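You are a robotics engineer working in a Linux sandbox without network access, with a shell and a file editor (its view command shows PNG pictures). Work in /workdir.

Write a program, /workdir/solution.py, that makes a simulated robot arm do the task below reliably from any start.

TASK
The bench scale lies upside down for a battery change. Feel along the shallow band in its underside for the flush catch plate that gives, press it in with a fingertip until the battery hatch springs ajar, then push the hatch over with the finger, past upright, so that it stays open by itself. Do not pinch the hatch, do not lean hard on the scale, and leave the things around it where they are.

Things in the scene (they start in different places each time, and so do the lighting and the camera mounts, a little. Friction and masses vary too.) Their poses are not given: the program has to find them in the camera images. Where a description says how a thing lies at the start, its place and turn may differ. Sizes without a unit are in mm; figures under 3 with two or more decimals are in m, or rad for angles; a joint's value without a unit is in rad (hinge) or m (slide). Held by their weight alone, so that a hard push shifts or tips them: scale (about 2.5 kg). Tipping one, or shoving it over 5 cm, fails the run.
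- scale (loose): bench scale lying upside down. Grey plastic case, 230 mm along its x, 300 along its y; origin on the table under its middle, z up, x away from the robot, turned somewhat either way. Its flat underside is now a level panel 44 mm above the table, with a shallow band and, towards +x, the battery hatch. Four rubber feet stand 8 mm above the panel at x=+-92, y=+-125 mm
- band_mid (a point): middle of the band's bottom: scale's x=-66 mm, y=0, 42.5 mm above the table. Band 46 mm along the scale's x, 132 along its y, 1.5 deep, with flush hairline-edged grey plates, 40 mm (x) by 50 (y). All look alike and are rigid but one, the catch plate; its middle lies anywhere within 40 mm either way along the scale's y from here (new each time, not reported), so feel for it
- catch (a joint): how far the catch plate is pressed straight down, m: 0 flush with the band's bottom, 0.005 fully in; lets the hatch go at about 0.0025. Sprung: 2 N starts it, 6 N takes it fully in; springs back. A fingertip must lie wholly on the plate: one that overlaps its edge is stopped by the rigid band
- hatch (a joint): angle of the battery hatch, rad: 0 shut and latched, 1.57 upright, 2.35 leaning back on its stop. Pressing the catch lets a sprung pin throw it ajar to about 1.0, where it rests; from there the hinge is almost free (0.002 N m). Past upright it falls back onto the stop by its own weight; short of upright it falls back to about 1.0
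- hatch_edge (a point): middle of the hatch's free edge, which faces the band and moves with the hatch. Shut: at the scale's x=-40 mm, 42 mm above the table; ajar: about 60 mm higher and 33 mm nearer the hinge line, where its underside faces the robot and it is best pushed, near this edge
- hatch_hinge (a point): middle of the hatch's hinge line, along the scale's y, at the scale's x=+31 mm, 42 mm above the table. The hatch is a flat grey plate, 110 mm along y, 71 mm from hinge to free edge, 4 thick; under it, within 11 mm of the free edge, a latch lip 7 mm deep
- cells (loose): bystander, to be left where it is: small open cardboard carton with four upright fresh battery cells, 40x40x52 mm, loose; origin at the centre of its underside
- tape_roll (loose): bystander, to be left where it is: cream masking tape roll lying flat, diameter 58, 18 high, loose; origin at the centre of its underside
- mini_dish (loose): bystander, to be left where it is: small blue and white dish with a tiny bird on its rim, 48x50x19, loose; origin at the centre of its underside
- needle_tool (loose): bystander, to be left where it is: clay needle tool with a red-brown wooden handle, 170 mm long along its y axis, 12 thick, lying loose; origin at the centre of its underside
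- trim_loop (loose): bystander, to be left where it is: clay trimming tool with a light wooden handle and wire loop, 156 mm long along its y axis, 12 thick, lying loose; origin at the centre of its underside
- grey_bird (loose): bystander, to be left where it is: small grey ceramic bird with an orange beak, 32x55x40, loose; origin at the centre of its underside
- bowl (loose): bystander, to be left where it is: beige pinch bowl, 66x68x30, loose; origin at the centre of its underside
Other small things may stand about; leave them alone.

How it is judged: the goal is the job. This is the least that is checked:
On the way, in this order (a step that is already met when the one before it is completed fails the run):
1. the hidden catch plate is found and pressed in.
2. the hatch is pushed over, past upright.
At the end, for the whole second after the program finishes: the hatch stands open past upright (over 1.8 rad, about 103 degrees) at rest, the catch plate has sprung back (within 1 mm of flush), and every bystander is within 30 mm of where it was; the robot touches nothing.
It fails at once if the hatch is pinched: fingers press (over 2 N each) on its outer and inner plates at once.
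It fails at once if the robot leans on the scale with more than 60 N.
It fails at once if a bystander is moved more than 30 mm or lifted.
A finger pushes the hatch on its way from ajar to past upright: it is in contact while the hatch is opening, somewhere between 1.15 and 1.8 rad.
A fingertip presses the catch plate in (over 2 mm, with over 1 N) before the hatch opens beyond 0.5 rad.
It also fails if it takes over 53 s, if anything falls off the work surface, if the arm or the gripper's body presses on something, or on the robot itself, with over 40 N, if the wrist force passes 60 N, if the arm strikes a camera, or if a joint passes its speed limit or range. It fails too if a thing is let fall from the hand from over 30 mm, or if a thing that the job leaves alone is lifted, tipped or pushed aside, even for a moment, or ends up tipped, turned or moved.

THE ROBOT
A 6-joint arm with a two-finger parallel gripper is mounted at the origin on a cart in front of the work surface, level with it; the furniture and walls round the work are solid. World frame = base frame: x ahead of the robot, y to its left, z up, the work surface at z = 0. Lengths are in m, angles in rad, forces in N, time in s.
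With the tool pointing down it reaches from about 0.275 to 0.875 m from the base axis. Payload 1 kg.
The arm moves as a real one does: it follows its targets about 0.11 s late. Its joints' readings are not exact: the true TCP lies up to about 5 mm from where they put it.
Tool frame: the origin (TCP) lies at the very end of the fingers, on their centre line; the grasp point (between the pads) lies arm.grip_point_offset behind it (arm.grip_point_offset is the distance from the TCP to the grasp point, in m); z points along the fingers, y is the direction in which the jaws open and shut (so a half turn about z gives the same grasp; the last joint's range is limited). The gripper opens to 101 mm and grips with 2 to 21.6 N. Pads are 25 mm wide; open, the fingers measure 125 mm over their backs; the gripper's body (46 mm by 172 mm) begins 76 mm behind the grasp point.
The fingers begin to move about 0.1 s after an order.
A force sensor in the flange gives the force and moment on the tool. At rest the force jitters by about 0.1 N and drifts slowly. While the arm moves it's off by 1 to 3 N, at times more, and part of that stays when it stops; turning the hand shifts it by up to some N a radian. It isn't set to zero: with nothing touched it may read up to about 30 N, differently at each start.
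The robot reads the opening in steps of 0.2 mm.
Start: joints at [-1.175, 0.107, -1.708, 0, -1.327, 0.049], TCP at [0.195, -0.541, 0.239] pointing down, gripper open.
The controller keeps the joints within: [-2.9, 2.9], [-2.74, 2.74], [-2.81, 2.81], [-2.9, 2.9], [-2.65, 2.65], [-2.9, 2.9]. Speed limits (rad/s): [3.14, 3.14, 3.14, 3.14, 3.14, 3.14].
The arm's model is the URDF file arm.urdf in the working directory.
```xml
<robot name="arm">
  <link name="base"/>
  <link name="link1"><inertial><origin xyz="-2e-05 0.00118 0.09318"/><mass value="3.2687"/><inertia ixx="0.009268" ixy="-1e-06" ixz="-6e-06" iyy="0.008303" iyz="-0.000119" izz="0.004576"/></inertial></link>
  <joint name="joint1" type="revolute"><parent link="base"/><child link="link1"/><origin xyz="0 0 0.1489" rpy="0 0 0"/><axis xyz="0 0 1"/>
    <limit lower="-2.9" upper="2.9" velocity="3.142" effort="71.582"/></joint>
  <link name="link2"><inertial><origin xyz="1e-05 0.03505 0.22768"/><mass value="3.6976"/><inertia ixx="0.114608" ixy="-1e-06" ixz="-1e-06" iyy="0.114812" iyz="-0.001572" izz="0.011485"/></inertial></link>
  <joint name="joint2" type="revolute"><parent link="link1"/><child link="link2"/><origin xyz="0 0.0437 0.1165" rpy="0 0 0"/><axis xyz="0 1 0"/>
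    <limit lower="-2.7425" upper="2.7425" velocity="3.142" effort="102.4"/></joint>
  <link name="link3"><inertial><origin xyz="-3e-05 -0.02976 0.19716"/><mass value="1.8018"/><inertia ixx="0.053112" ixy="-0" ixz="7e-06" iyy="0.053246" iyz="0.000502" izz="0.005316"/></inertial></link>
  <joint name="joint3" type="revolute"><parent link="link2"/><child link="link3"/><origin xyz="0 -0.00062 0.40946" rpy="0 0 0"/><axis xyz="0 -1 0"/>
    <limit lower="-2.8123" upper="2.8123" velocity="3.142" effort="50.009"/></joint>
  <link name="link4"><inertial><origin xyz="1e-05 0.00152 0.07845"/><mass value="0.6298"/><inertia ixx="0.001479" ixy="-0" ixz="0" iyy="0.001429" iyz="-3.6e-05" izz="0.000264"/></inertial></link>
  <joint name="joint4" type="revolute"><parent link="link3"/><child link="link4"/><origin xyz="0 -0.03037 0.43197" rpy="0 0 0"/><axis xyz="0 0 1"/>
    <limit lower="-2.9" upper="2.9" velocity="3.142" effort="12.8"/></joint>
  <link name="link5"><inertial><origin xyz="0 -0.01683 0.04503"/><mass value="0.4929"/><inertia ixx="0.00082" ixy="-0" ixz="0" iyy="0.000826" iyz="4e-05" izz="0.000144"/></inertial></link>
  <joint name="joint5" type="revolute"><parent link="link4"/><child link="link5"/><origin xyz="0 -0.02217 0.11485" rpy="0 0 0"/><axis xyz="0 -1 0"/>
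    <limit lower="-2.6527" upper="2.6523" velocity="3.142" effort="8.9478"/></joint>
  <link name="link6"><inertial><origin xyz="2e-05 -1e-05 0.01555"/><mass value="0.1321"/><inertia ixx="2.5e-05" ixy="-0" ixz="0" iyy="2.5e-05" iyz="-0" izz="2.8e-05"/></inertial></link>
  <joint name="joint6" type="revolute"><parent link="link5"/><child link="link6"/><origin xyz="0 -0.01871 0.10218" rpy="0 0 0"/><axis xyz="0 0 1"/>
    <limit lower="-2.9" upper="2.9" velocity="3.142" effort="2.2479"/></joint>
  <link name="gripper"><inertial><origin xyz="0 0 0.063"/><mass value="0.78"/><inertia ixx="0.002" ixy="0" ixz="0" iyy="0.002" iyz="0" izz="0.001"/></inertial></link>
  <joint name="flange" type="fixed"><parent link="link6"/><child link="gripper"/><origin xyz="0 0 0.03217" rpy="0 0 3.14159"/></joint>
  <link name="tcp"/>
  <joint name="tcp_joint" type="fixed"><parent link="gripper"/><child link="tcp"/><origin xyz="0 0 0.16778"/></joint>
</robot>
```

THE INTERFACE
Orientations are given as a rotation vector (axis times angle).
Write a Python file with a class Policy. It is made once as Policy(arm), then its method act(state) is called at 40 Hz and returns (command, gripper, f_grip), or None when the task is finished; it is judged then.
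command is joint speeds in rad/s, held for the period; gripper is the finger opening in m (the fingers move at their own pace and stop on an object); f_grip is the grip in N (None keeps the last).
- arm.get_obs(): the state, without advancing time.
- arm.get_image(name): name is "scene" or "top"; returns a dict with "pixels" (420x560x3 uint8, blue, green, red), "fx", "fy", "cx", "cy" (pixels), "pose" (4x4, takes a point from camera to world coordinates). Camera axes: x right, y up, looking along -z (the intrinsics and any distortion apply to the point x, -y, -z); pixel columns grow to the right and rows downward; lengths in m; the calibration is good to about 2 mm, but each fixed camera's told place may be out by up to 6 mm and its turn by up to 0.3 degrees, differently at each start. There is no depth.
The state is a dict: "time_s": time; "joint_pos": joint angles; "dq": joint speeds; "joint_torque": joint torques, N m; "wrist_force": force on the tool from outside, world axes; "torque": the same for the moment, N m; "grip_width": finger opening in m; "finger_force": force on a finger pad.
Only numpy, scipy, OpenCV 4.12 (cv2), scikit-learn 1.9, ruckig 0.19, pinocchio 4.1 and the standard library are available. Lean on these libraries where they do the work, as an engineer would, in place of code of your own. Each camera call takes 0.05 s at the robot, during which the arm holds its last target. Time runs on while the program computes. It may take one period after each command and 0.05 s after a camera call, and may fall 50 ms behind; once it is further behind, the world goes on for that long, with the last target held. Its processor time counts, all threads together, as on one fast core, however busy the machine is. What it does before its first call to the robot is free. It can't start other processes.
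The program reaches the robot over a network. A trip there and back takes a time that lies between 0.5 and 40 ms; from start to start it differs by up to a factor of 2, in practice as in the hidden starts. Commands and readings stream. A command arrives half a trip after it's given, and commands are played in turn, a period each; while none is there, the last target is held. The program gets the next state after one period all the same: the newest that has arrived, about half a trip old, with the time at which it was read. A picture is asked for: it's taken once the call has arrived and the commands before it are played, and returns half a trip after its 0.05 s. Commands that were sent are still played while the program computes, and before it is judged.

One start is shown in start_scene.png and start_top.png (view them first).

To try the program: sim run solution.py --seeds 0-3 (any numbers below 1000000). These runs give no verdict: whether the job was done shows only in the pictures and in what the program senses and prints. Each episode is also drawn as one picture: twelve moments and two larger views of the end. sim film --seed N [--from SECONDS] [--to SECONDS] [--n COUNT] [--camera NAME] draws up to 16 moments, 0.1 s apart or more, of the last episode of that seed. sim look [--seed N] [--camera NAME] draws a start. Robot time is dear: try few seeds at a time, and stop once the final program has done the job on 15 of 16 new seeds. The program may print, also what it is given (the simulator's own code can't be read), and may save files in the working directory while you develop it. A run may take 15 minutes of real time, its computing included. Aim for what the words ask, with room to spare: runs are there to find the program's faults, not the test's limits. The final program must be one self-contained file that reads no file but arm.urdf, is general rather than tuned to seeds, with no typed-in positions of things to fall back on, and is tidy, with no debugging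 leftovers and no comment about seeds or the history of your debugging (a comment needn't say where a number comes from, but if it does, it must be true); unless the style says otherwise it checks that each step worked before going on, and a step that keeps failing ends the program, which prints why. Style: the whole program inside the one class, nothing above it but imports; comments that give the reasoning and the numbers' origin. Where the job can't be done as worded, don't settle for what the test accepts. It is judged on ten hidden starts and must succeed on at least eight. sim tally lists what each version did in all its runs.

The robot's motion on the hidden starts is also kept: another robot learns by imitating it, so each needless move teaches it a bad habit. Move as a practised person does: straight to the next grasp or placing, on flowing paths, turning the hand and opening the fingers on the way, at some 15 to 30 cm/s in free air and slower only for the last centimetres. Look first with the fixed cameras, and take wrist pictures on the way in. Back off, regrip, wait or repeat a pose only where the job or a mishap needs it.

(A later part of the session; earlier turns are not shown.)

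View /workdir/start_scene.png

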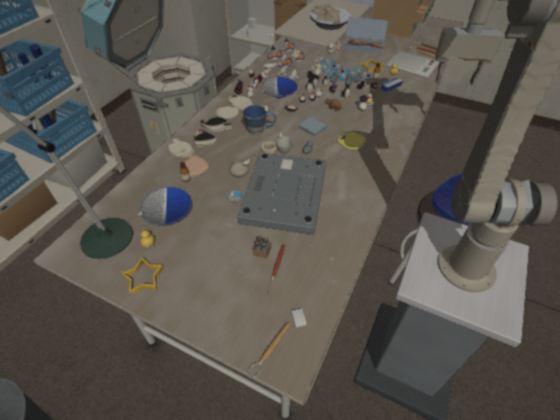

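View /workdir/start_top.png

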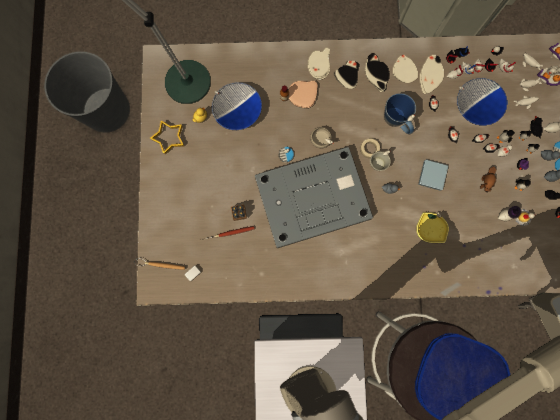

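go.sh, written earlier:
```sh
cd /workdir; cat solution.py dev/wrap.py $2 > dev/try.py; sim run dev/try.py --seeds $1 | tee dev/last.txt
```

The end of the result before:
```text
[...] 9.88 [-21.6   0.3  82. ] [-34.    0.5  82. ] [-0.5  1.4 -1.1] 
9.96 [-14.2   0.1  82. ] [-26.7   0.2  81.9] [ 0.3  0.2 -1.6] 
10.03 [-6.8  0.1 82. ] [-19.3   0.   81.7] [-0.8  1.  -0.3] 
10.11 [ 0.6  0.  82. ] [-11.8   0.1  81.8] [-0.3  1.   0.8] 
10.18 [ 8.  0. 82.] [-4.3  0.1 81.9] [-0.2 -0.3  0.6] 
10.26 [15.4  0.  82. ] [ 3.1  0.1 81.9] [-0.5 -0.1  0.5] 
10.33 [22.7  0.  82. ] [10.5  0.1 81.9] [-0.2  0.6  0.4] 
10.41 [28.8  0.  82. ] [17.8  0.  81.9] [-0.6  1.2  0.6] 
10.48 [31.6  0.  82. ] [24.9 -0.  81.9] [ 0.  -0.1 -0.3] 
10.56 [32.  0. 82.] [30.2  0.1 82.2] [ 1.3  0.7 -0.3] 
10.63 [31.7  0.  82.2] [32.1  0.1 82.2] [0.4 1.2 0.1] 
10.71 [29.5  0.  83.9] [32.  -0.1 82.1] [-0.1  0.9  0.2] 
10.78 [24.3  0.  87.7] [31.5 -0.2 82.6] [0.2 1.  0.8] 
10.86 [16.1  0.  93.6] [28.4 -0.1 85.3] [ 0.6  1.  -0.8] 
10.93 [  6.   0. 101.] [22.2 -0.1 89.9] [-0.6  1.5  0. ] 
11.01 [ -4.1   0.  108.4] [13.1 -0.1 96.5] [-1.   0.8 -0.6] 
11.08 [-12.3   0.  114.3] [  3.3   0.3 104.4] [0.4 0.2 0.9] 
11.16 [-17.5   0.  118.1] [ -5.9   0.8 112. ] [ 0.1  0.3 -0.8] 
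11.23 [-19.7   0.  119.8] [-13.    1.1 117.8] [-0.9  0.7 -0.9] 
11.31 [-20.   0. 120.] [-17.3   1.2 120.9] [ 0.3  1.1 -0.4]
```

```bash
cd /workdir; cat > dev/view.py <<'E'
import pickle,numpy as np,cv2,sys
rows=[]
for f in sys.argv[1:]:
    D=pickle.load(open(f,'rb'));S=D['scale'];t=[]
    G=np.stack(np.meshgrid(np.arange(.13,-.13,-.001),np.arange(.15,-.15,-.001),[.044],indexing='ij'),-1)[:,:,0]@S[:3,:3].T+S[:3,3]
    for n,_,im in sorted(D['I'],key=lambda i:i[0]!='top'):
        T=im['pose'];c=(G-T[:3,3])@T[:3,:3]
        t.append(cv2.remap(im['pixels'],np.float32(im['cx']-im['fx']*c[...,0]/c[...,2]),np.float32(im['cy']+im['fy']*c[...,1]/c[...,2]),cv2.INTER_CUBIC))
    rows.append(t)
n=max(map(len,rows))
cv2.imwrite('/tmp/z.png',cv2.convertScaleAbs(cv2.vconcat([cv2.hconcat(t+[t[0]*0]*(n-len(t))) for t in rows]),alpha=1.4))
E
python3 dev/view.py dev/log_34337.pkl dev/log_33593.pkl
python3 -c "
import pickle,numpy as np
np.set_printoptions(suppress=True,linewidth=200,precision=1,threshold=99999)
L=pickle.load(open('dev/log_34337.pkl','rb'))['L']
print(' '.join('%.1f:%.1f'%(r[6]*1e3,r[9]-L[0,9]) for r in L if r[6]<.056))
"
```

View /tmp/z.png

```text
55.6:-2.6 55.0:-2.4 54.7:-2.9 54.5:-2.4 54.4:-1.9 54.1:-2.1 53.8:-2.0 53.3:-2.0 52.8:-2.6 52.3:-2.1 52.0:-1.7 51.7:-2.0 51.6:-2.0 51.5:-1.3 51.3:-1.9 51.0:-2.4 50.6:-2.3 50.2:-2.4 49.8:-2.0 49.3:-2.3 48.9:-2.1 48.6:-2.2 48.3:-2.1 48.0:-1.9 47.8:-1.6 47.5:-2.0 47.3:-2.3 47.0:-2.0 46.7:-2.4 46.4:-2.4 46.2:-2.4 45.9:-2.4 45.6:-2.4 45.4:-2.1 45.1:-2.1 44.9:-2.3 44.6:-2.3 44.4:-2.2 44.1:-1.7 43.9:-1.9 43.6:-2.1 43.4:-1.7 43.1:-1.4 42.9:-2.3 42.6:-2.0 42.4:-1.9 42.1:-1.8 41.9:-1.1 41.9:-0.8 41.9:-0.3 41.8:1.3 41.7:1.8 41.7:2.9 41.6:4.0 41.5:5.5 41.5:5.9 41.4:7.1 41.4:7.8 41.4:8.6 41.3:8.4 41.4:8.2 41.4:7.3 41.5:6.0 41.6:2.9 41.9:-1.0 42.3:-3.9 43.0:-4.0 44.2:-2.9 45.9:-2.7 48.2:-2.6 50.8:-1.7 53.3:-3.5 55.6:-2.4 54.7:-2.3 53.3:-2.3 52.2:-3.0 51.5:-2.6 51.1:-3.2 51.0:-2.7 51.1:-2.8 51.1:-2.2 51.0:-2.8 50.7:-2.4 50.3:-2.6 49.9:-2.6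 49.5:-1.7 49.2:-2.4 48.9:-2.7 48.6:-2.5 48.4:-2.2 48.2:-2.6 47.9:-2.1 47.7:-1.4 47.4:-2.5 47.1:-2.7 46.8:-2.1 46.5:-2.1 46.2:-2.1 46.0:-2.4 45.7:-2.3 45.5:-2.4 45.2:-1.9 45.0:-2.1 44.7:-2.6 44.4:-2.0 44.2:-2.2 43.9:-2.2 43.7:-2.2 43.4:-2.1 43.1:-2.3 42.9:-2.3 42.6:-2.9 42.4:-2.7 42.1:-2.7 42.0:-1.2 41.9:-1.5 41.9:-0.6 41.7:-0.6 41.4:-0.4 41.1:-0.4 40.8:-0.1 40.6:0.2 40.4:0.7 40.2:0.6 39.9:0.4 39.6:0.3 39.4:1.0 39.1:1.2 38.9:1.5 38.6:1.5 38.4:1.9 38.1:2.4 37.9:3.0 37.6:3.3 37.4:3.5 37.1:3.3 36.9:3.2 36.6:4.1 36.5:5.3 36.5:5.6 36.4:6.6 36.3:7.8 36.3:7.9 36.3:8.0 36.3:7.8 36.4:6.8 36.5:3.9 36.8:2.3 37.4:0.9 38.7:-0.0 40.5:-1.4 42.6:-1.7 44.5:-3.7 46.2:-3.1 48.1:-3.9 50.2:-3.0 52.2:-2.5 54.1:-1.7 55.6:-1.7 55.8:-1.3 54.6:-1.5 53.1:-1.3 51.5:-2.2 50.3:-2.2 49.6:-3.6 49.5:-3.7 49.7:-2.5 50.0:-2.3 50.2:-2.3 50.2:-1.9 49.8:-2.8 49.2:-2.7 48.7:-2.6 48.3:-3.6 48.2:-3.8 48.3:-3.2 48.4:-2.6 48.5:-2.9 48.3:-2.3 48.0:-2.2 47.6:-1.7 47.2:-2.7 46.8:-3.0 46.5:-3.6 46.3:-3.6 46.1:-3.4 45.8:-3.3 45.6:-3.0 45.4:-3.2 45.1:-2.9 44.8:-2.5 44.5:-2.8 44.2:-2.2 43.9:-2.5 43.7:-2.3 43.4:-2.6 43.2:-2.7 42.9:-2.4 42.7:-2.7 42.4:-2.5 42.2:-2.6 42.0:-0.7 42.0:-0.9 42.0:-0.1 41.9:1.5 41.9:2.6 41.8:3.7 41.7:5.1 41.7:5.6 41.6:6.8 41.6:7.9 41.6:8.0 41.6:8.6 41.6:8.0 41.6:7.3 41.7:5.0 41.9:2.1 42.1:-2.1 42.5:-3.1 43.1:-3.3 44.3:-3.5 46.0:-4.5 48.0:-4.7 50.5:-3.9 53.0:-3.3 55.5:-3.6
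```

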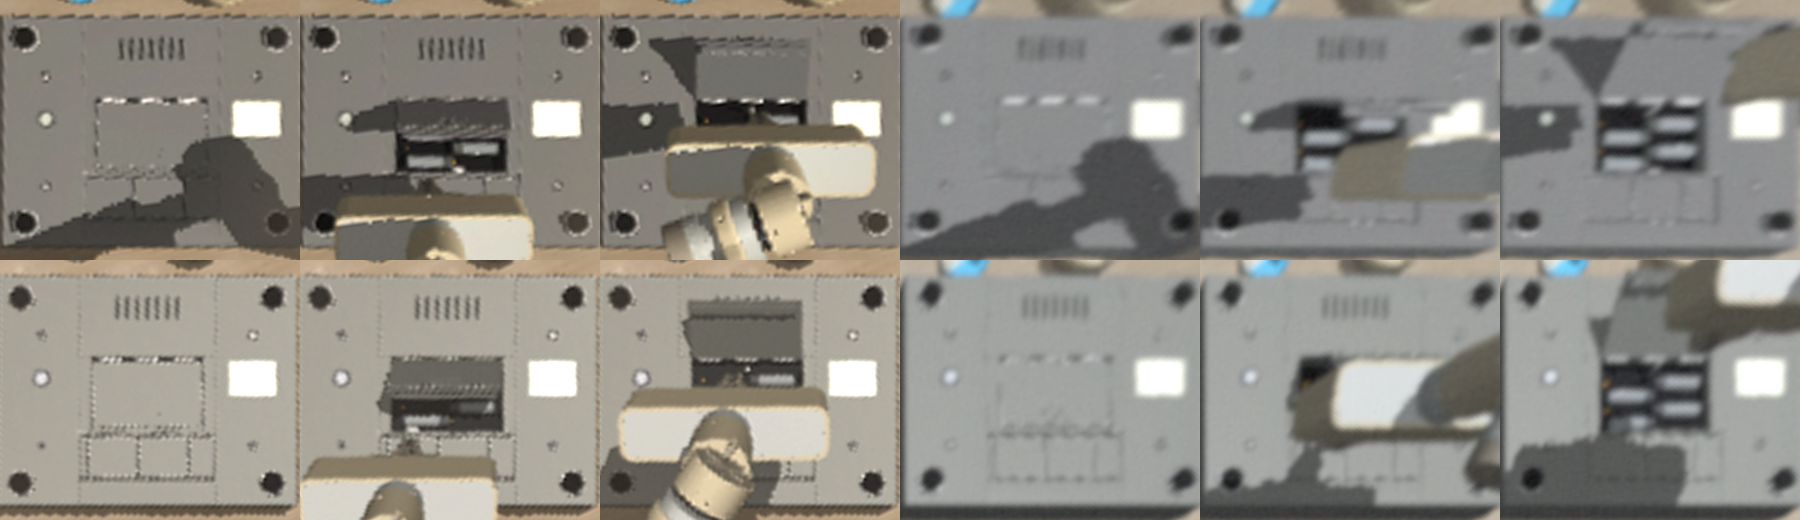

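```bash
cd /workdir; cat > solution.py <<'E'
import cv2
import numpy as np
import pinocchio as pin
import ruckig
from scipy import ndimage, optimize
from scipy.interpolate import BSpline
from scipy.spatial.transform import Rotation, Slerp


class Policy:
    """Opens the battery hatch of an upturned bench scale.

    The fixed cameras place the scale by its four black feet. The shut fingers then tap along
    the band until a plate gives, and push the hatch over in one stroke.

    Positions are in the scale's frame, in m. The hand keeps one slant for the whole job, and
    "tip" means the middle of the fingertips' lower edge, which is the one nearer the robot.
    """

    DT = 0.025  # 40 Hz
    START_JOINTS = np.array([-1.175, 0.107, -1.708, 0.0, -1.327, 0.049])

    # The scale, from the task description.
    FEET = np.array([[1, 1], [1, -1], [-1, -1], [-1, 1]]) * [0.092, 0.125]
    PANEL_Z = 0.044
    BAND_Z = 0.0425

    # Held upright, the 25 mm pads would leave 7 mm either way on the 40 mm plate: too little for
    # the cameras' and joints' errors. Slanted, only 8 mm of them are below the band's bottom
    # when the catch lets go, and the hand leans clear of the hatch and of the top camera's view.
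    PAD = 0.025
    SLANT = Rotation.from_euler("xy", [180, -20], degrees=True).as_matrix()

    # At x = -74 mm the tip is 12 mm inside the plate and the pads' front 10 mm short of the hatch.
    # The shut fingers are about 17 mm thick, so a tap finds a 50 mm plate whose middle is within
    # 16 mm of it, and three taps 28 mm apart cover the +-40 mm. The later rows are needed only
    # if the scale was badly placed: they try between and beyond, and to either side in x.
    TAPS = ([(-0.074, y) for y in (-0.028, 0.0, 0.028)]
            + [(-0.069, y) for y in (0.044, 0.014, -0.014, -0.044)]
            + [(-0.082, y) for y in (-0.028, 0.0, 0.028)])
    CREEP = 0.012  # m/s: slow enough that the arm's lag adds only about 5 N on a rigid plate
    PRESS_FORCE = 6.5  # 6 N takes the catch fully in

    # With the tip at this height the pads' front edge is 46 mm above the hinge, so the fingers
    # meet the ajar hatch at its free edge and cannot slip over it. The stroke ends with the hatch
    # at about 2.05 rad: an error of 10 mm leaves it well past upright, yet short of its stop.
    PUSH_Z = 0.080
    PUSH_X = 0.030

    class Failure(Exception):
        """A step cannot be done; the message says why."""

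    def __init__(self, arm):
        self.arm = arm
        self.model = pin.buildModelFromUrdf("arm.urdf")
        self.data = self.model.createData()
        self.tcp = self.model.getFrameId("tcp")
        self.steps = self.job()

    def act(self, state):
        self.state = state
        try:
            # The fingers shut on the way in and stay shut, so they cannot pinch the hatch.
            return next(self.steps), 0.0, 10.0
        except StopIteration:
            print("Done: the hatch stands open.")
        except self.Failure as why:
            print("Stopped:", why)
        return None

    # ---- The job: generators that yield one joint-speed command per period ----

    def job(self):
        self.first_view = self.arm.get_image("top")
        self.find_scale([self.first_view, self.arm.get_image("scene")])
        # Commands add to the controller's target. That begins at the stated start pose, from
        # which the first reading is some 0.014 rad off at the elbow.
        reading = np.asarray(self.state["joint_pos"])
        self.q = np.where(np.abs(reading - self.START_JOINTS) < 0.03, self.START_JOINTS, reading)
        self.tip = self.tip_pose(self.q)[0]
        self.force_zero = self.force()
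        yield from self.release_catch()
        yield from self.push_hatch_over()

    def release_catch(self):
        """Taps along the band until a plate gives and the hatch is seen ajar."""
        floor = None
        for x, y in self.TAPS:
            if floor is None:
                # Stay high over the clutter; creep from 9 mm up, as the TCP may be 5 mm out.
                over = np.array([x, y, 0.19])
                way = [0.3 * self.tip + 0.7 * over, over, [x, y, self.BAND_Z + 0.009]]
                yield from self.glide(way, 0.3, end_speed=self.CREEP)
            else:
                # Hop rather than slide, so that the pads' friction cannot drag the scale.
                way = [[*self.tip[:2], floor + 0.014], [x, y, floor + 0.014], [x, y, floor + 0.005]]
                yield from self.glide(way, 0.1, end_speed=self.CREEP)
            bottom, give = yield from self.press()
            floor = bottom + min(give, 0.005)
            print(f"Tap at y = {y * 1000:+.0f} mm gives {give * 1000:.1f} mm.")
            # A rigid plate gives about 0.4 mm; the catch lets go at 2.5 mm.
            if give < 0.002:
                continue
            if self.hatch_is_ajar():
                return
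            # The fingers may be holding the hatch down: draw them back and look again.
            yield from self.glide([[x, y, floor + 0.02], [x - 0.02, y, floor + 0.03]], 0.1)
            if self.hatch_is_ajar():
                return
        yield from self.glide([[*self.tip[:2], self.PUSH_Z]], 0.15)
        raise self.Failure("no plate in the band let the hatch go.")

    def press(self):
        """Presses straight down. Returns the height reached and how far the surface gave."""
        heights, forces = [], []
        while self.tip[2] > self.BAND_Z - 0.018:  # catch travel, TCP error, lag and flex
            yield self.command(self.tip - [0, 0, self.CREEP * self.DT], self.SLANT)
            heights.append(self.tip_pose(self.state["joint_pos"])[0][2])
            forces.append(self.force())
            if len(forces) < 10:
                continue
            # Each move shifts the sensor's zero; the creep's first 0.25 s are still in the air.
            self.force_zero = np.median(forces[:10], axis=0)
            load = ndimage.median_filter((forces - self.force_zero)[:, 2], 3, mode="mirror")
            if load[-1] > self.PRESS_FORCE:
                # 1.3 N is above the noise and below the 2 N that starts the catch.
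                touch = np.flatnonzero(load < 1.3)[-1]
                return heights[-1], heights[touch] - heights[-1]
        yield from self.glide([[*self.tip[:2], self.PUSH_Z]], 0.15)
        raise self.Failure("felt nothing where the band should be.")

    def push_hatch_over(self):
        """Rises off the plate, pushes the hatch past upright and lifts clear of its swing."""
        y = np.clip(self.tip[1], -0.03, 0.03)  # well within the hatch's +-55 mm
        lead_in = [[self.tip[0], y, self.PUSH_Z]]
        for further in (0.0, 0.008):
            stroke = [[-0.055, y, self.PUSH_Z], [-0.04, y, self.PUSH_Z],
                      [self.PUSH_X + further, y, self.PUSH_Z]]
            yield from self.glide(lead_in + stroke, 0.12, force_limit=12.0)
            # The hatch's edge swings 113 mm high. It settles on its stop during this lift.
            yield from self.glide([[0.0, y, 0.125]], 0.15)
            if self.hatch_is_open():
                return
            lead_in = [[-0.04, y, 0.13], [-0.075, y, 0.125], [-0.075, y, self.PUSH_Z]]
        raise self.Failure("the hatch did not stay open after two pushes.")

    # ---- Seeing ----

    @staticmethod
    def plan_view(image, frame, xs, ys, z):
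        """Log brightness on a level grid in `frame`: light and shade only add a constant to it."""
        grid = np.stack(np.broadcast_arrays(xs[:, None], ys, z, 1.0), axis=-1)
        seen = grid @ (np.linalg.inv(image["pose"]) @ frame.homogeneous).T
        u = image["cx"] - image["fx"] * seen[..., 0] / seen[..., 2]
        v = image["cy"] + image["fy"] * seen[..., 1] / seen[..., 2]
        grey = cv2.cvtColor(image["pixels"], cv2.COLOR_BGR2GRAY).astype(np.float32)
        view = cv2.remap(grey, u.astype(np.float32), v.astype(np.float32),
                         cv2.INTER_LINEAR, borderMode=cv2.BORDER_REPLICATE)
        return np.log(view + 8)  # the offset keeps noise in the blacks small

    def find_scale(self, images):
        """Fits the rectangle of the four feet to dark spots in the top and scene pictures."""
        cell, corner = 0.0025, np.array([0.15, -0.55])  # the grid spans the table within reach
        xs, ys = corner[0] + cell * np.arange(320), corner[1] + cell * np.arange(440)
        disc = cv2.getStructuringElement(cv2.MORPH_ELLIPSE, (15, 15))  # wider than a foot
        spots = []
        for image in images:
            view = self.plan_view(image, pin.SE3.Identity(), xs, ys, self.PANEL_Z + 0.005)
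            dark = cv2.morphologyEx(view, cv2.MORPH_BLACKHAT, disc)
            spots.append(cv2.GaussianBlur(dark, (0, 0), 0.006 / cell))

        # A fit is (row, column, yaw).
        def feet(yaw):
            return self.FEET @ pin.rpy.rpyToMatrix(0, 0, yaw)[:2, :2].T / cell

        def darkness(fit, spot):
            return ndimage.map_coordinates(spot, (fit[:2] + feet(fit[2])).T, prefilter=False)

        def frame(fit):
            return pin.SE3(pin.rpy.rpyToMatrix(0, 0, fit[2]), np.r_[corner + cell * fit[:2], 0])

        # Try every place and turn. Capped logarithms favour four fair spots in both pictures over
        # a few very dark ones. The scale's x points away from the robot, which settles the half turn.
        votes = sum(np.log(0.1 + np.minimum(ndimage.maximum_filter(s, 5), 0.8)) for s in spots)
        rim = int(np.linalg.norm(self.FEET[0]) / cell) + 2
        best, rough = -np.inf, None
        for yaw in np.radians(np.arange(-70, 71, 2)):
            score = sum(votes[rim + i:i - rim, rim + j:j - rim]
                        for i, j in np.rint(feet(yaw)).astype(int))
            i, j = np.unravel_index(score.argmax(), score.shape)
            if score[i, j] > best:
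                best, rough = score[i, j], np.array([i + rim, j + rim, yaw])

        options = {"initial_simplex": rough + np.vstack([np.zeros(3), np.diag([1.5, 1.5, 0.02])]),
                   "xatol": 0.01}
        fits = [optimize.minimize(lambda fit: -darkness(fit, spot).sum(), rough,
                                  method="Nelder-Mead", options=options).x for spot in spots]
        # A foot scores about 0.7, and half that in the robot's shadow; bare table about 0.05.
        if np.mean([darkness(*pair) for pair in zip(fits, spots)], axis=0).min() < 0.2:
            raise self.Failure("the scale's four feet were not found in the pictures.")
        # The cameras' errors are independent, so the arm goes by their mean. Later top pictures
        # are read by that camera's own fit, in which its error cancels.
        self.scale = frame(np.mean(fits, axis=0))
        self.scale_from_top = frame(fits[0])

    def hatch_is_ajar(self):
        """Ajar, the hatch bares the front of the bay, where cells lie as bright bars on black."""
        xs, ys = np.arange(-0.044, 0.004, 0.002), np.arange(-0.046, 0.047, 0.002)
        view = self.plan_view(self.arm.get_image("top"), self.scale_from_top, xs, ys, self.PANEL_Z)
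        # Keep what is bright, under 26 mm across and at least 6 by 18 mm: a cell is, while a
        # shadow's edge or a hairline is not.
        bars = cv2.morphologyEx(view, cv2.MORPH_TOPHAT, np.ones((13, 1)),
                                borderType=cv2.BORDER_REPLICATE)
        return cv2.erode(bars, np.ones((3, 9)))[6:-6].max() > 0.2

    def hatch_is_open(self):
        """Only when it leans back on its stop does the hatch hide the vent slots behind it."""
        xs, ys = np.arange(0.072, 0.081, 0.002), np.arange(-0.028, 0.028, 0.001)
        stripes = []
        for image in (self.first_view, self.arm.get_image("top")):
            row = self.plan_view(image, self.scale_from_top, xs, ys, self.PANEL_Z).mean(axis=0)
            stripes.append(row - ndimage.gaussian_filter1d(row, 3))
        before, now = stripes
        return now @ before < 0.4 * (before @ before)  # the share of the stripes that is left

    # ---- Moving and feeling ----

    def force(self):
        return np.array(self.state["wrist_force"])

    def tip_pose(self, q):
        """The tip's position and the hand's orientation at joint angles q."""
        pin.framesForwardKinematics(self.model, self.data, np.asarray(q))
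        tool = self.scale.actInv(self.data.oMf[self.tcp])
        return tool.translation - self.PAD / 2 * tool.rotation[:, 0], tool.rotation.copy()

    def command(self, tip, turn):
        """Joint speeds that bring the controller's target to this pose in one period."""
        self.tip = tip
        goal = self.scale * pin.SE3(turn, tip + self.PAD / 2 * turn[:, 0])
        q = self.q.copy()
        for _ in range(3):
            jac = pin.computeFrameJacobian(self.model, self.data, q, self.tcp, pin.LOCAL_WORLD_ALIGNED)
            pin.framesForwardKinematics(self.model, self.data, q)
            now = self.data.oMf[self.tcp]
            error = np.r_[goal.translation - now.translation, pin.log3(goal.rotation @ now.rotation.T)]
            q += np.linalg.solve(jac.T @ jac + 1e-6 * np.eye(6), jac.T @ error)
        speed = (q - self.q) / self.DT
        speed /= max(1.0, np.abs(speed).max() / 2.0)  # well under the limit of 3.14 rad/s
        self.q += speed * self.DT
        return speed

    def glide(self, way, speed, end_speed=0.0, force_limit=20.0):
        """Moves to the last point of `way`, rounding the others and taking up the slant meanwhile."""
        points = np.vstack([self.tip, way])
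        k = min(3, len(points) - 1)
        curve = BSpline(np.r_[[0] * k, np.linspace(0, 1, len(points) - k + 1), [1] * k], points, k)
        u = np.linspace(0, 1, 400)
        arc = np.r_[0, np.linalg.norm(np.diff(curve(u), axis=0), axis=1).cumsum()]
        turn = Slerp([0, 1], Rotation.from_matrix([self.tip_pose(self.q)[1], self.SLANT]))

        # Gentle acceleration and jerk keep the arm from ringing into the force readings.
        order, timing = ruckig.InputParameter(1), ruckig.Trajectory(1)
        order.current_position, order.target_position = [0.0], [arc[-1]]
        order.target_velocity = [end_speed]
        order.max_velocity, order.max_acceleration, order.max_jerk = [speed], [0.6], [3.0]
        ruckig.Ruckig(1).calculate(order, timing)

        blocked = 0
        for t in np.linspace(0, timing.duration, int(np.ceil(timing.duration / self.DT)) + 1)[1:]:
            s = timing.at_time(t)[0][0]
            turned = np.sin(np.pi / 2 * min(1.0, s / (0.9 * arc[-1]))) ** 2
            yield self.command(curve(np.interp(s, arc, u)), turn(turned).as_matrix())
            # Clear of the band nothing should resist: the hatch takes well under 1 N.
            aloft = self.tip_pose(self.state["joint_pos"])[0][2] > self.BAND_Z + 0.012
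            resisted = np.linalg.norm(self.force() - self.force_zero) > force_limit
            blocked = blocked + 1 if aloft and resisted else 0
            if blocked >= 3:
                raise self.Failure("the hand ran into something.")
E
cat > dev/edges.py <<'E'

class Policy(Policy):
    def tap(s,x,y,f):
        yield from s.glide([[*s.tip[:2], f + 0.014], [x, y, f + 0.014], [x, y, f + 0.006]],.1,end_speed=s.CREEP)
        b,g=yield from s.press(); print('  %.1f %.1f bottom %.1f give %.1f'%(x*1e3,y*1e3,b*1e3,g*1e3)); return g>.003
    def push_hatch_over(s):
        p=s.tip[:2].copy(); f=s.tip_pose(s.state['joint_pos'])[0][2]+.005
        for d,n in(((0,1),5),((0,-1),5),((-1,0),4)):
            lo,hi=0,.04 if n==5 else .024
            for i in range(n):
                m=(lo+hi)/2
                if (yield from s.tap(*(p+m*np.array(d)),f)): lo=m
                else: hi=m
            print(d,lo,hi)
        print('open?',s.hatch_is_open())
        yield from super().push_hatch_over()
E
bash dev/go.sh 14 dev/edges.py; python3 dev/view.py $(grep -o 'dev/log.*pkl' dev/last.txt)
```

View /tmp/z.png

```text
seed 14: ran (31.24 s)
  peaks (forces smoothed over 0.04 s; joint_speed as a share of its limit): {'wrist_N': 13.23, 'joint_speed': 0.33}
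  printed:
    Tap at y = -28 mm gives 5.5 mm.
      -74.0 -8.0 bottom 41.3 give 0.6
      -74.0 -18.0 bottom 36.4 give 5.7
      -74.0 -13.0 bottom 36.4 give 5.4
      -74.0 -10.5 bottom 38.1 give 4.0
      -74.0 -9.2 bottom 40.9 give 1.2
    (0, 1) 0.0175 0.018750000000000003
      -74.0 -48.0 bottom 41.4 give 0.9
      -74.0 -38.0 bottom 36.4 give 5.5
      -74.0 -43.0 bottom 36.4 give 5.5
      -74.0 -45.5 bottom 39.9 give 2.2
      -74.0 -44.2 bottom 36.4 give 5.7
    (0, -1) 0.01625 0.0175
      -86.0 -28.0 bottom 36.3 give 5.5
      -92.0 -28.0 bottom 36.9 give 5.2
      -95.0 -28.0 bottom 41.4 give 0.6
      -93.5 -28.0 bottom 38.9 give 2.9
    (-1, 0) 0.018000000000000002 0.019500000000000003
    open? False
    Done: the hatch stands open.
    dev/log_31309.pkl
seed 14 drawn, picture: /workdir/pics/film_4_14.png
1 run
```

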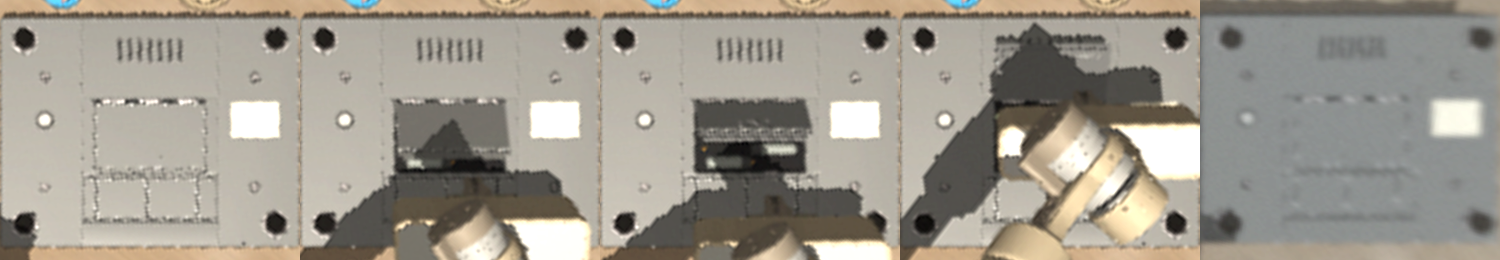

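```bash
cd /workdir; python3 - <<'E'
s=open('solution.py').read()
s=s.replace("""            if self.hatch_is_ajar():
                return
            # The fingers may""","""            for _ in range(6):  # keep the plate in while the hatch rises: about 0.6 s at most
                yield np.zeros(6)
                if self.hatch_is_ajar():
                    return
            # The fingers may""")
open('solution.py','w').write(s)
E
cat > dev/edges.py <<'E'

class Policy(Policy):
    def press(s):
        b,g=yield from super().press()
        if g<.002 and not hasattr(s,'on'): print('ajar when shut?',s.hatch_is_ajar())
        return b,g
    def tap(s,x,y,f):
        yield from s.glide([[*s.tip[:2], f + 0.014], [x, y, f + 0.014], [x, y, f + 0.006]],.1,end_speed=s.CREEP)
        b,g=yield from s.press(); return g>.003
    def push_hatch_over(s):
        s.on=1;p=s.tip[:2].copy(); f=s.tip_pose(s.state['joint_pos'])[0][2]+.005
        lo,hi=0,.024
        for i in range(4):
            m=(lo+hi)/2
            if (yield from s.tap(p[0]-m,p[1],f)): lo=m
            else: hi=m
        print('edge',lo,hi,'floor',f,'top-mean',s.scale.actInv(s.scale_from_top).translation.round(4))
        print('open when ajar?',s.hatch_is_open())
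        yield from super().push_hatch_over()
E
bash dev/go.sh 6-8 dev/edges.py; python3 dev/view.py $(grep -o 'dev/log.*pkl' dev/last.txt); sim film --seed 14 --from 28.6 --to 30.8 --n 12 --camera scene
```

View /tmp/z.png

```text
seed 6: ran (17.67 s)
  peaks (forces smoothed over 0.04 s; joint_speed as a share of its limit): {'wrist_N': 14.15, 'joint_speed': 0.22}
  printed:
    ajar when shut? False
    Tap at y = -28 mm gives 0.4 mm.
    ajar when shut? False
    Tap at y = +0 mm gives 0.5 mm.
    Tap at y = +28 mm gives 5.7 mm.
    edge 0.018000000000000002 0.019500000000000003 floor 0.04168431501010893 top-mean [-0.0029 -0.0008  0.    ]
    open when ajar? False
    Done: the hatch stands open.
    dev/log_32113.pkl
seed 7: ran (14.59 s)
  peaks (forces smoothed over 0.04 s; joint_speed as a share of its limit): {'wrist_N': 13.16, 'joint_speed': 0.33}
  printed:
    Tap at y = -28 mm gives 5.6 mm.
    edge 0.007500000000000001 0.009000000000000001 floor 0.04185218941913802 top-mean [0.0043 0.0007 0.    ]
    open when ajar? False
    Done: the hatch stands open.
    dev/log_33806.pkl
seed 8: ran (18.04 s)
  peaks (forces smoothed over 0.04 s; joint_speed as a share of its limit): {'wrist_N': 12.62, 'joint_speed': 0.2}
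  printed:
    ajar when shut? False
    Tap at y = -28 mm gives 0.4 mm.
    ajar when shut? False
    Tap at y = +0 mm gives 0.4 mm.
    Tap at y = +28 mm gives 5.7 mm.
    edge 0.018000000000000002 0.019500000000000003 floor 0.04169741106062783 top-mean [-0.0037  0.0016  0.    ]
    open when ajar? False
    Done: the hatch stands open.
    dev/log_31222.pkl
seed 6 drawn, picture: /workdir/pics/film_7_6.png
seed 7 drawn, picture: /workdir/pics/film_7_7.png
seed 8 drawn, picture: /workdir/pics/film_7_8.png
3 run
picture: /workdir/pics/part_0_14.png
```

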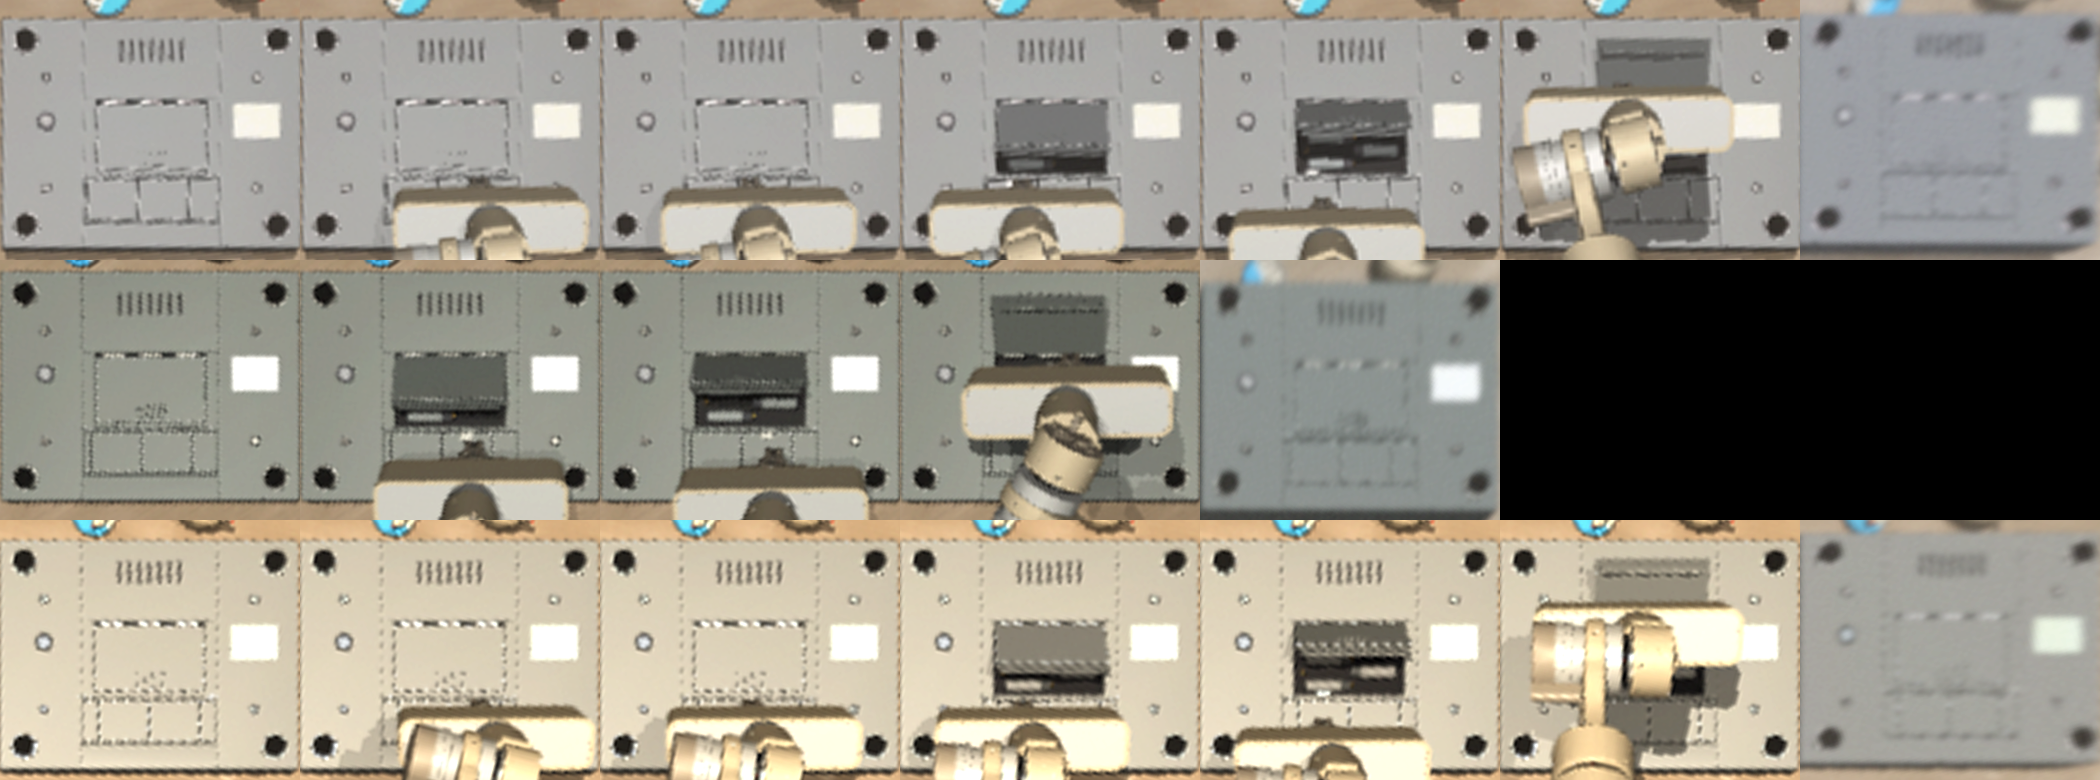

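View /workdir/pics/part_0_14.png

```bash
cd /workdir; cat > dev/margins.py <<'E'
import pickle,numpy as np,sys,time
src=open('solution.py').read().replace(".max() > 0.2",".max()").replace("now @ before < 0.4 * (before @ before)","now @ before / (before @ before)")
src=src.replace("        # A foot scores","        self.dk=np.mean([darkness(*pair) for pair in zip(fits, spots)], axis=0).min(); self.bg=np.median(spots[0][100:200,150:300])\n        # A foot scores")
exec(src)
for f in sys.argv[1:]:
    D=pickle.load(open(f,'rb'));I=D['I'];L=D['L']
    class A:
        def get_image(s,n): return s.im
    a=A();p=Policy(a);p.first_view=I[0][2];t=time.process_time();p.find_scale([I[0][2],I[1][2]]);t=time.process_time()-t
    o=[]
    for n,_,im in I:
        if n=='top': a.im=im;o.append('%.2f/%.2f'%(p.hatch_is_ajar(),p.hatch_is_open()))
    # scale shift from the two far feet
    sh=[]
    for y in(-.125,.125):
        c=[]
        for im in(I[0][2],a.im):
            g=np.arange(-.016,.0161,.001);v=p.plan_view(im,p.scale_from_top,.092+g,y+g,.05)
            c.append(ndimage.center_of_mass(v<np.percentile(v,25)))
        sh.append(np.linalg.norm(np.subtract(*c)))
    print(f[8:13],p.scale.translation[:2].round(2),'foot %.2f bg %.2f cpu %.2f shift %.1f'%(p.dk,p.bg,t,max(sh)),*o)
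E
python3 dev/margins.py dev/log_*.pkl
```

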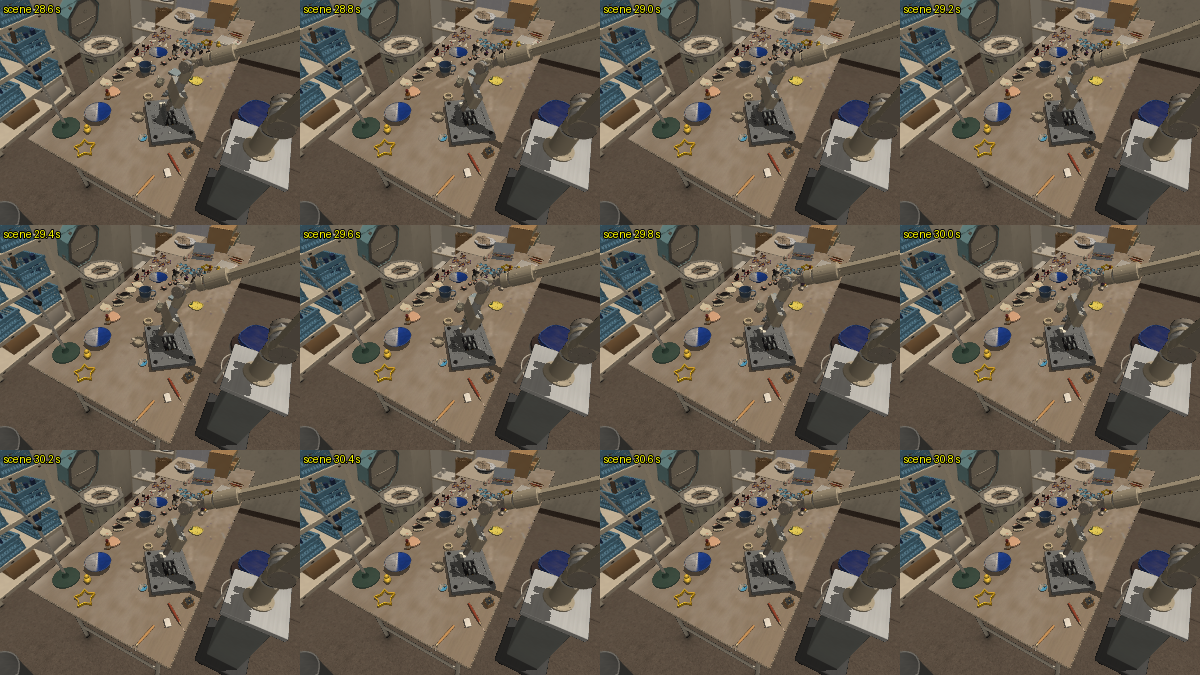

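```text
31222 [0.62 0.07] foot 0.81 bg 0.02 cpu 0.08 shift 0.0 0.02/1.00 0.01/1.01 0.02/1.01 0.47/1.01 1.03/1.01 0.00/0.08
31309 [0.48 0.06] foot 0.74 bg 0.02 cpu 0.06 shift 0.1 0.01/1.00 0.23/1.01 0.62/1.00 0.13/-0.05
32113 [ 0.58 -0.01] foot 0.65 bg 0.02 cpu 0.07 shift 0.0 0.00/1.00 0.00/1.00 0.00/1.00 0.25/1.00 0.61/1.01 0.10/0.00
33593 [0.5  0.09] foot 0.71 bg 0.02 cpu 0.06 shift 0.1 0.01/1.00 0.60/1.00 0.29/-0.02
33806 [0.5  0.07] foot 0.81 bg 0.03 cpu 0.06 shift 0.1 0.01/1.00 0.49/1.01 0.79/1.00 0.56/-0.02
34337 [0.5 0. ] foot 0.49 bg 0.03 cpu 0.06 shift 0.1 0.00/1.00 0.88/0.99 0.50/0.01
```

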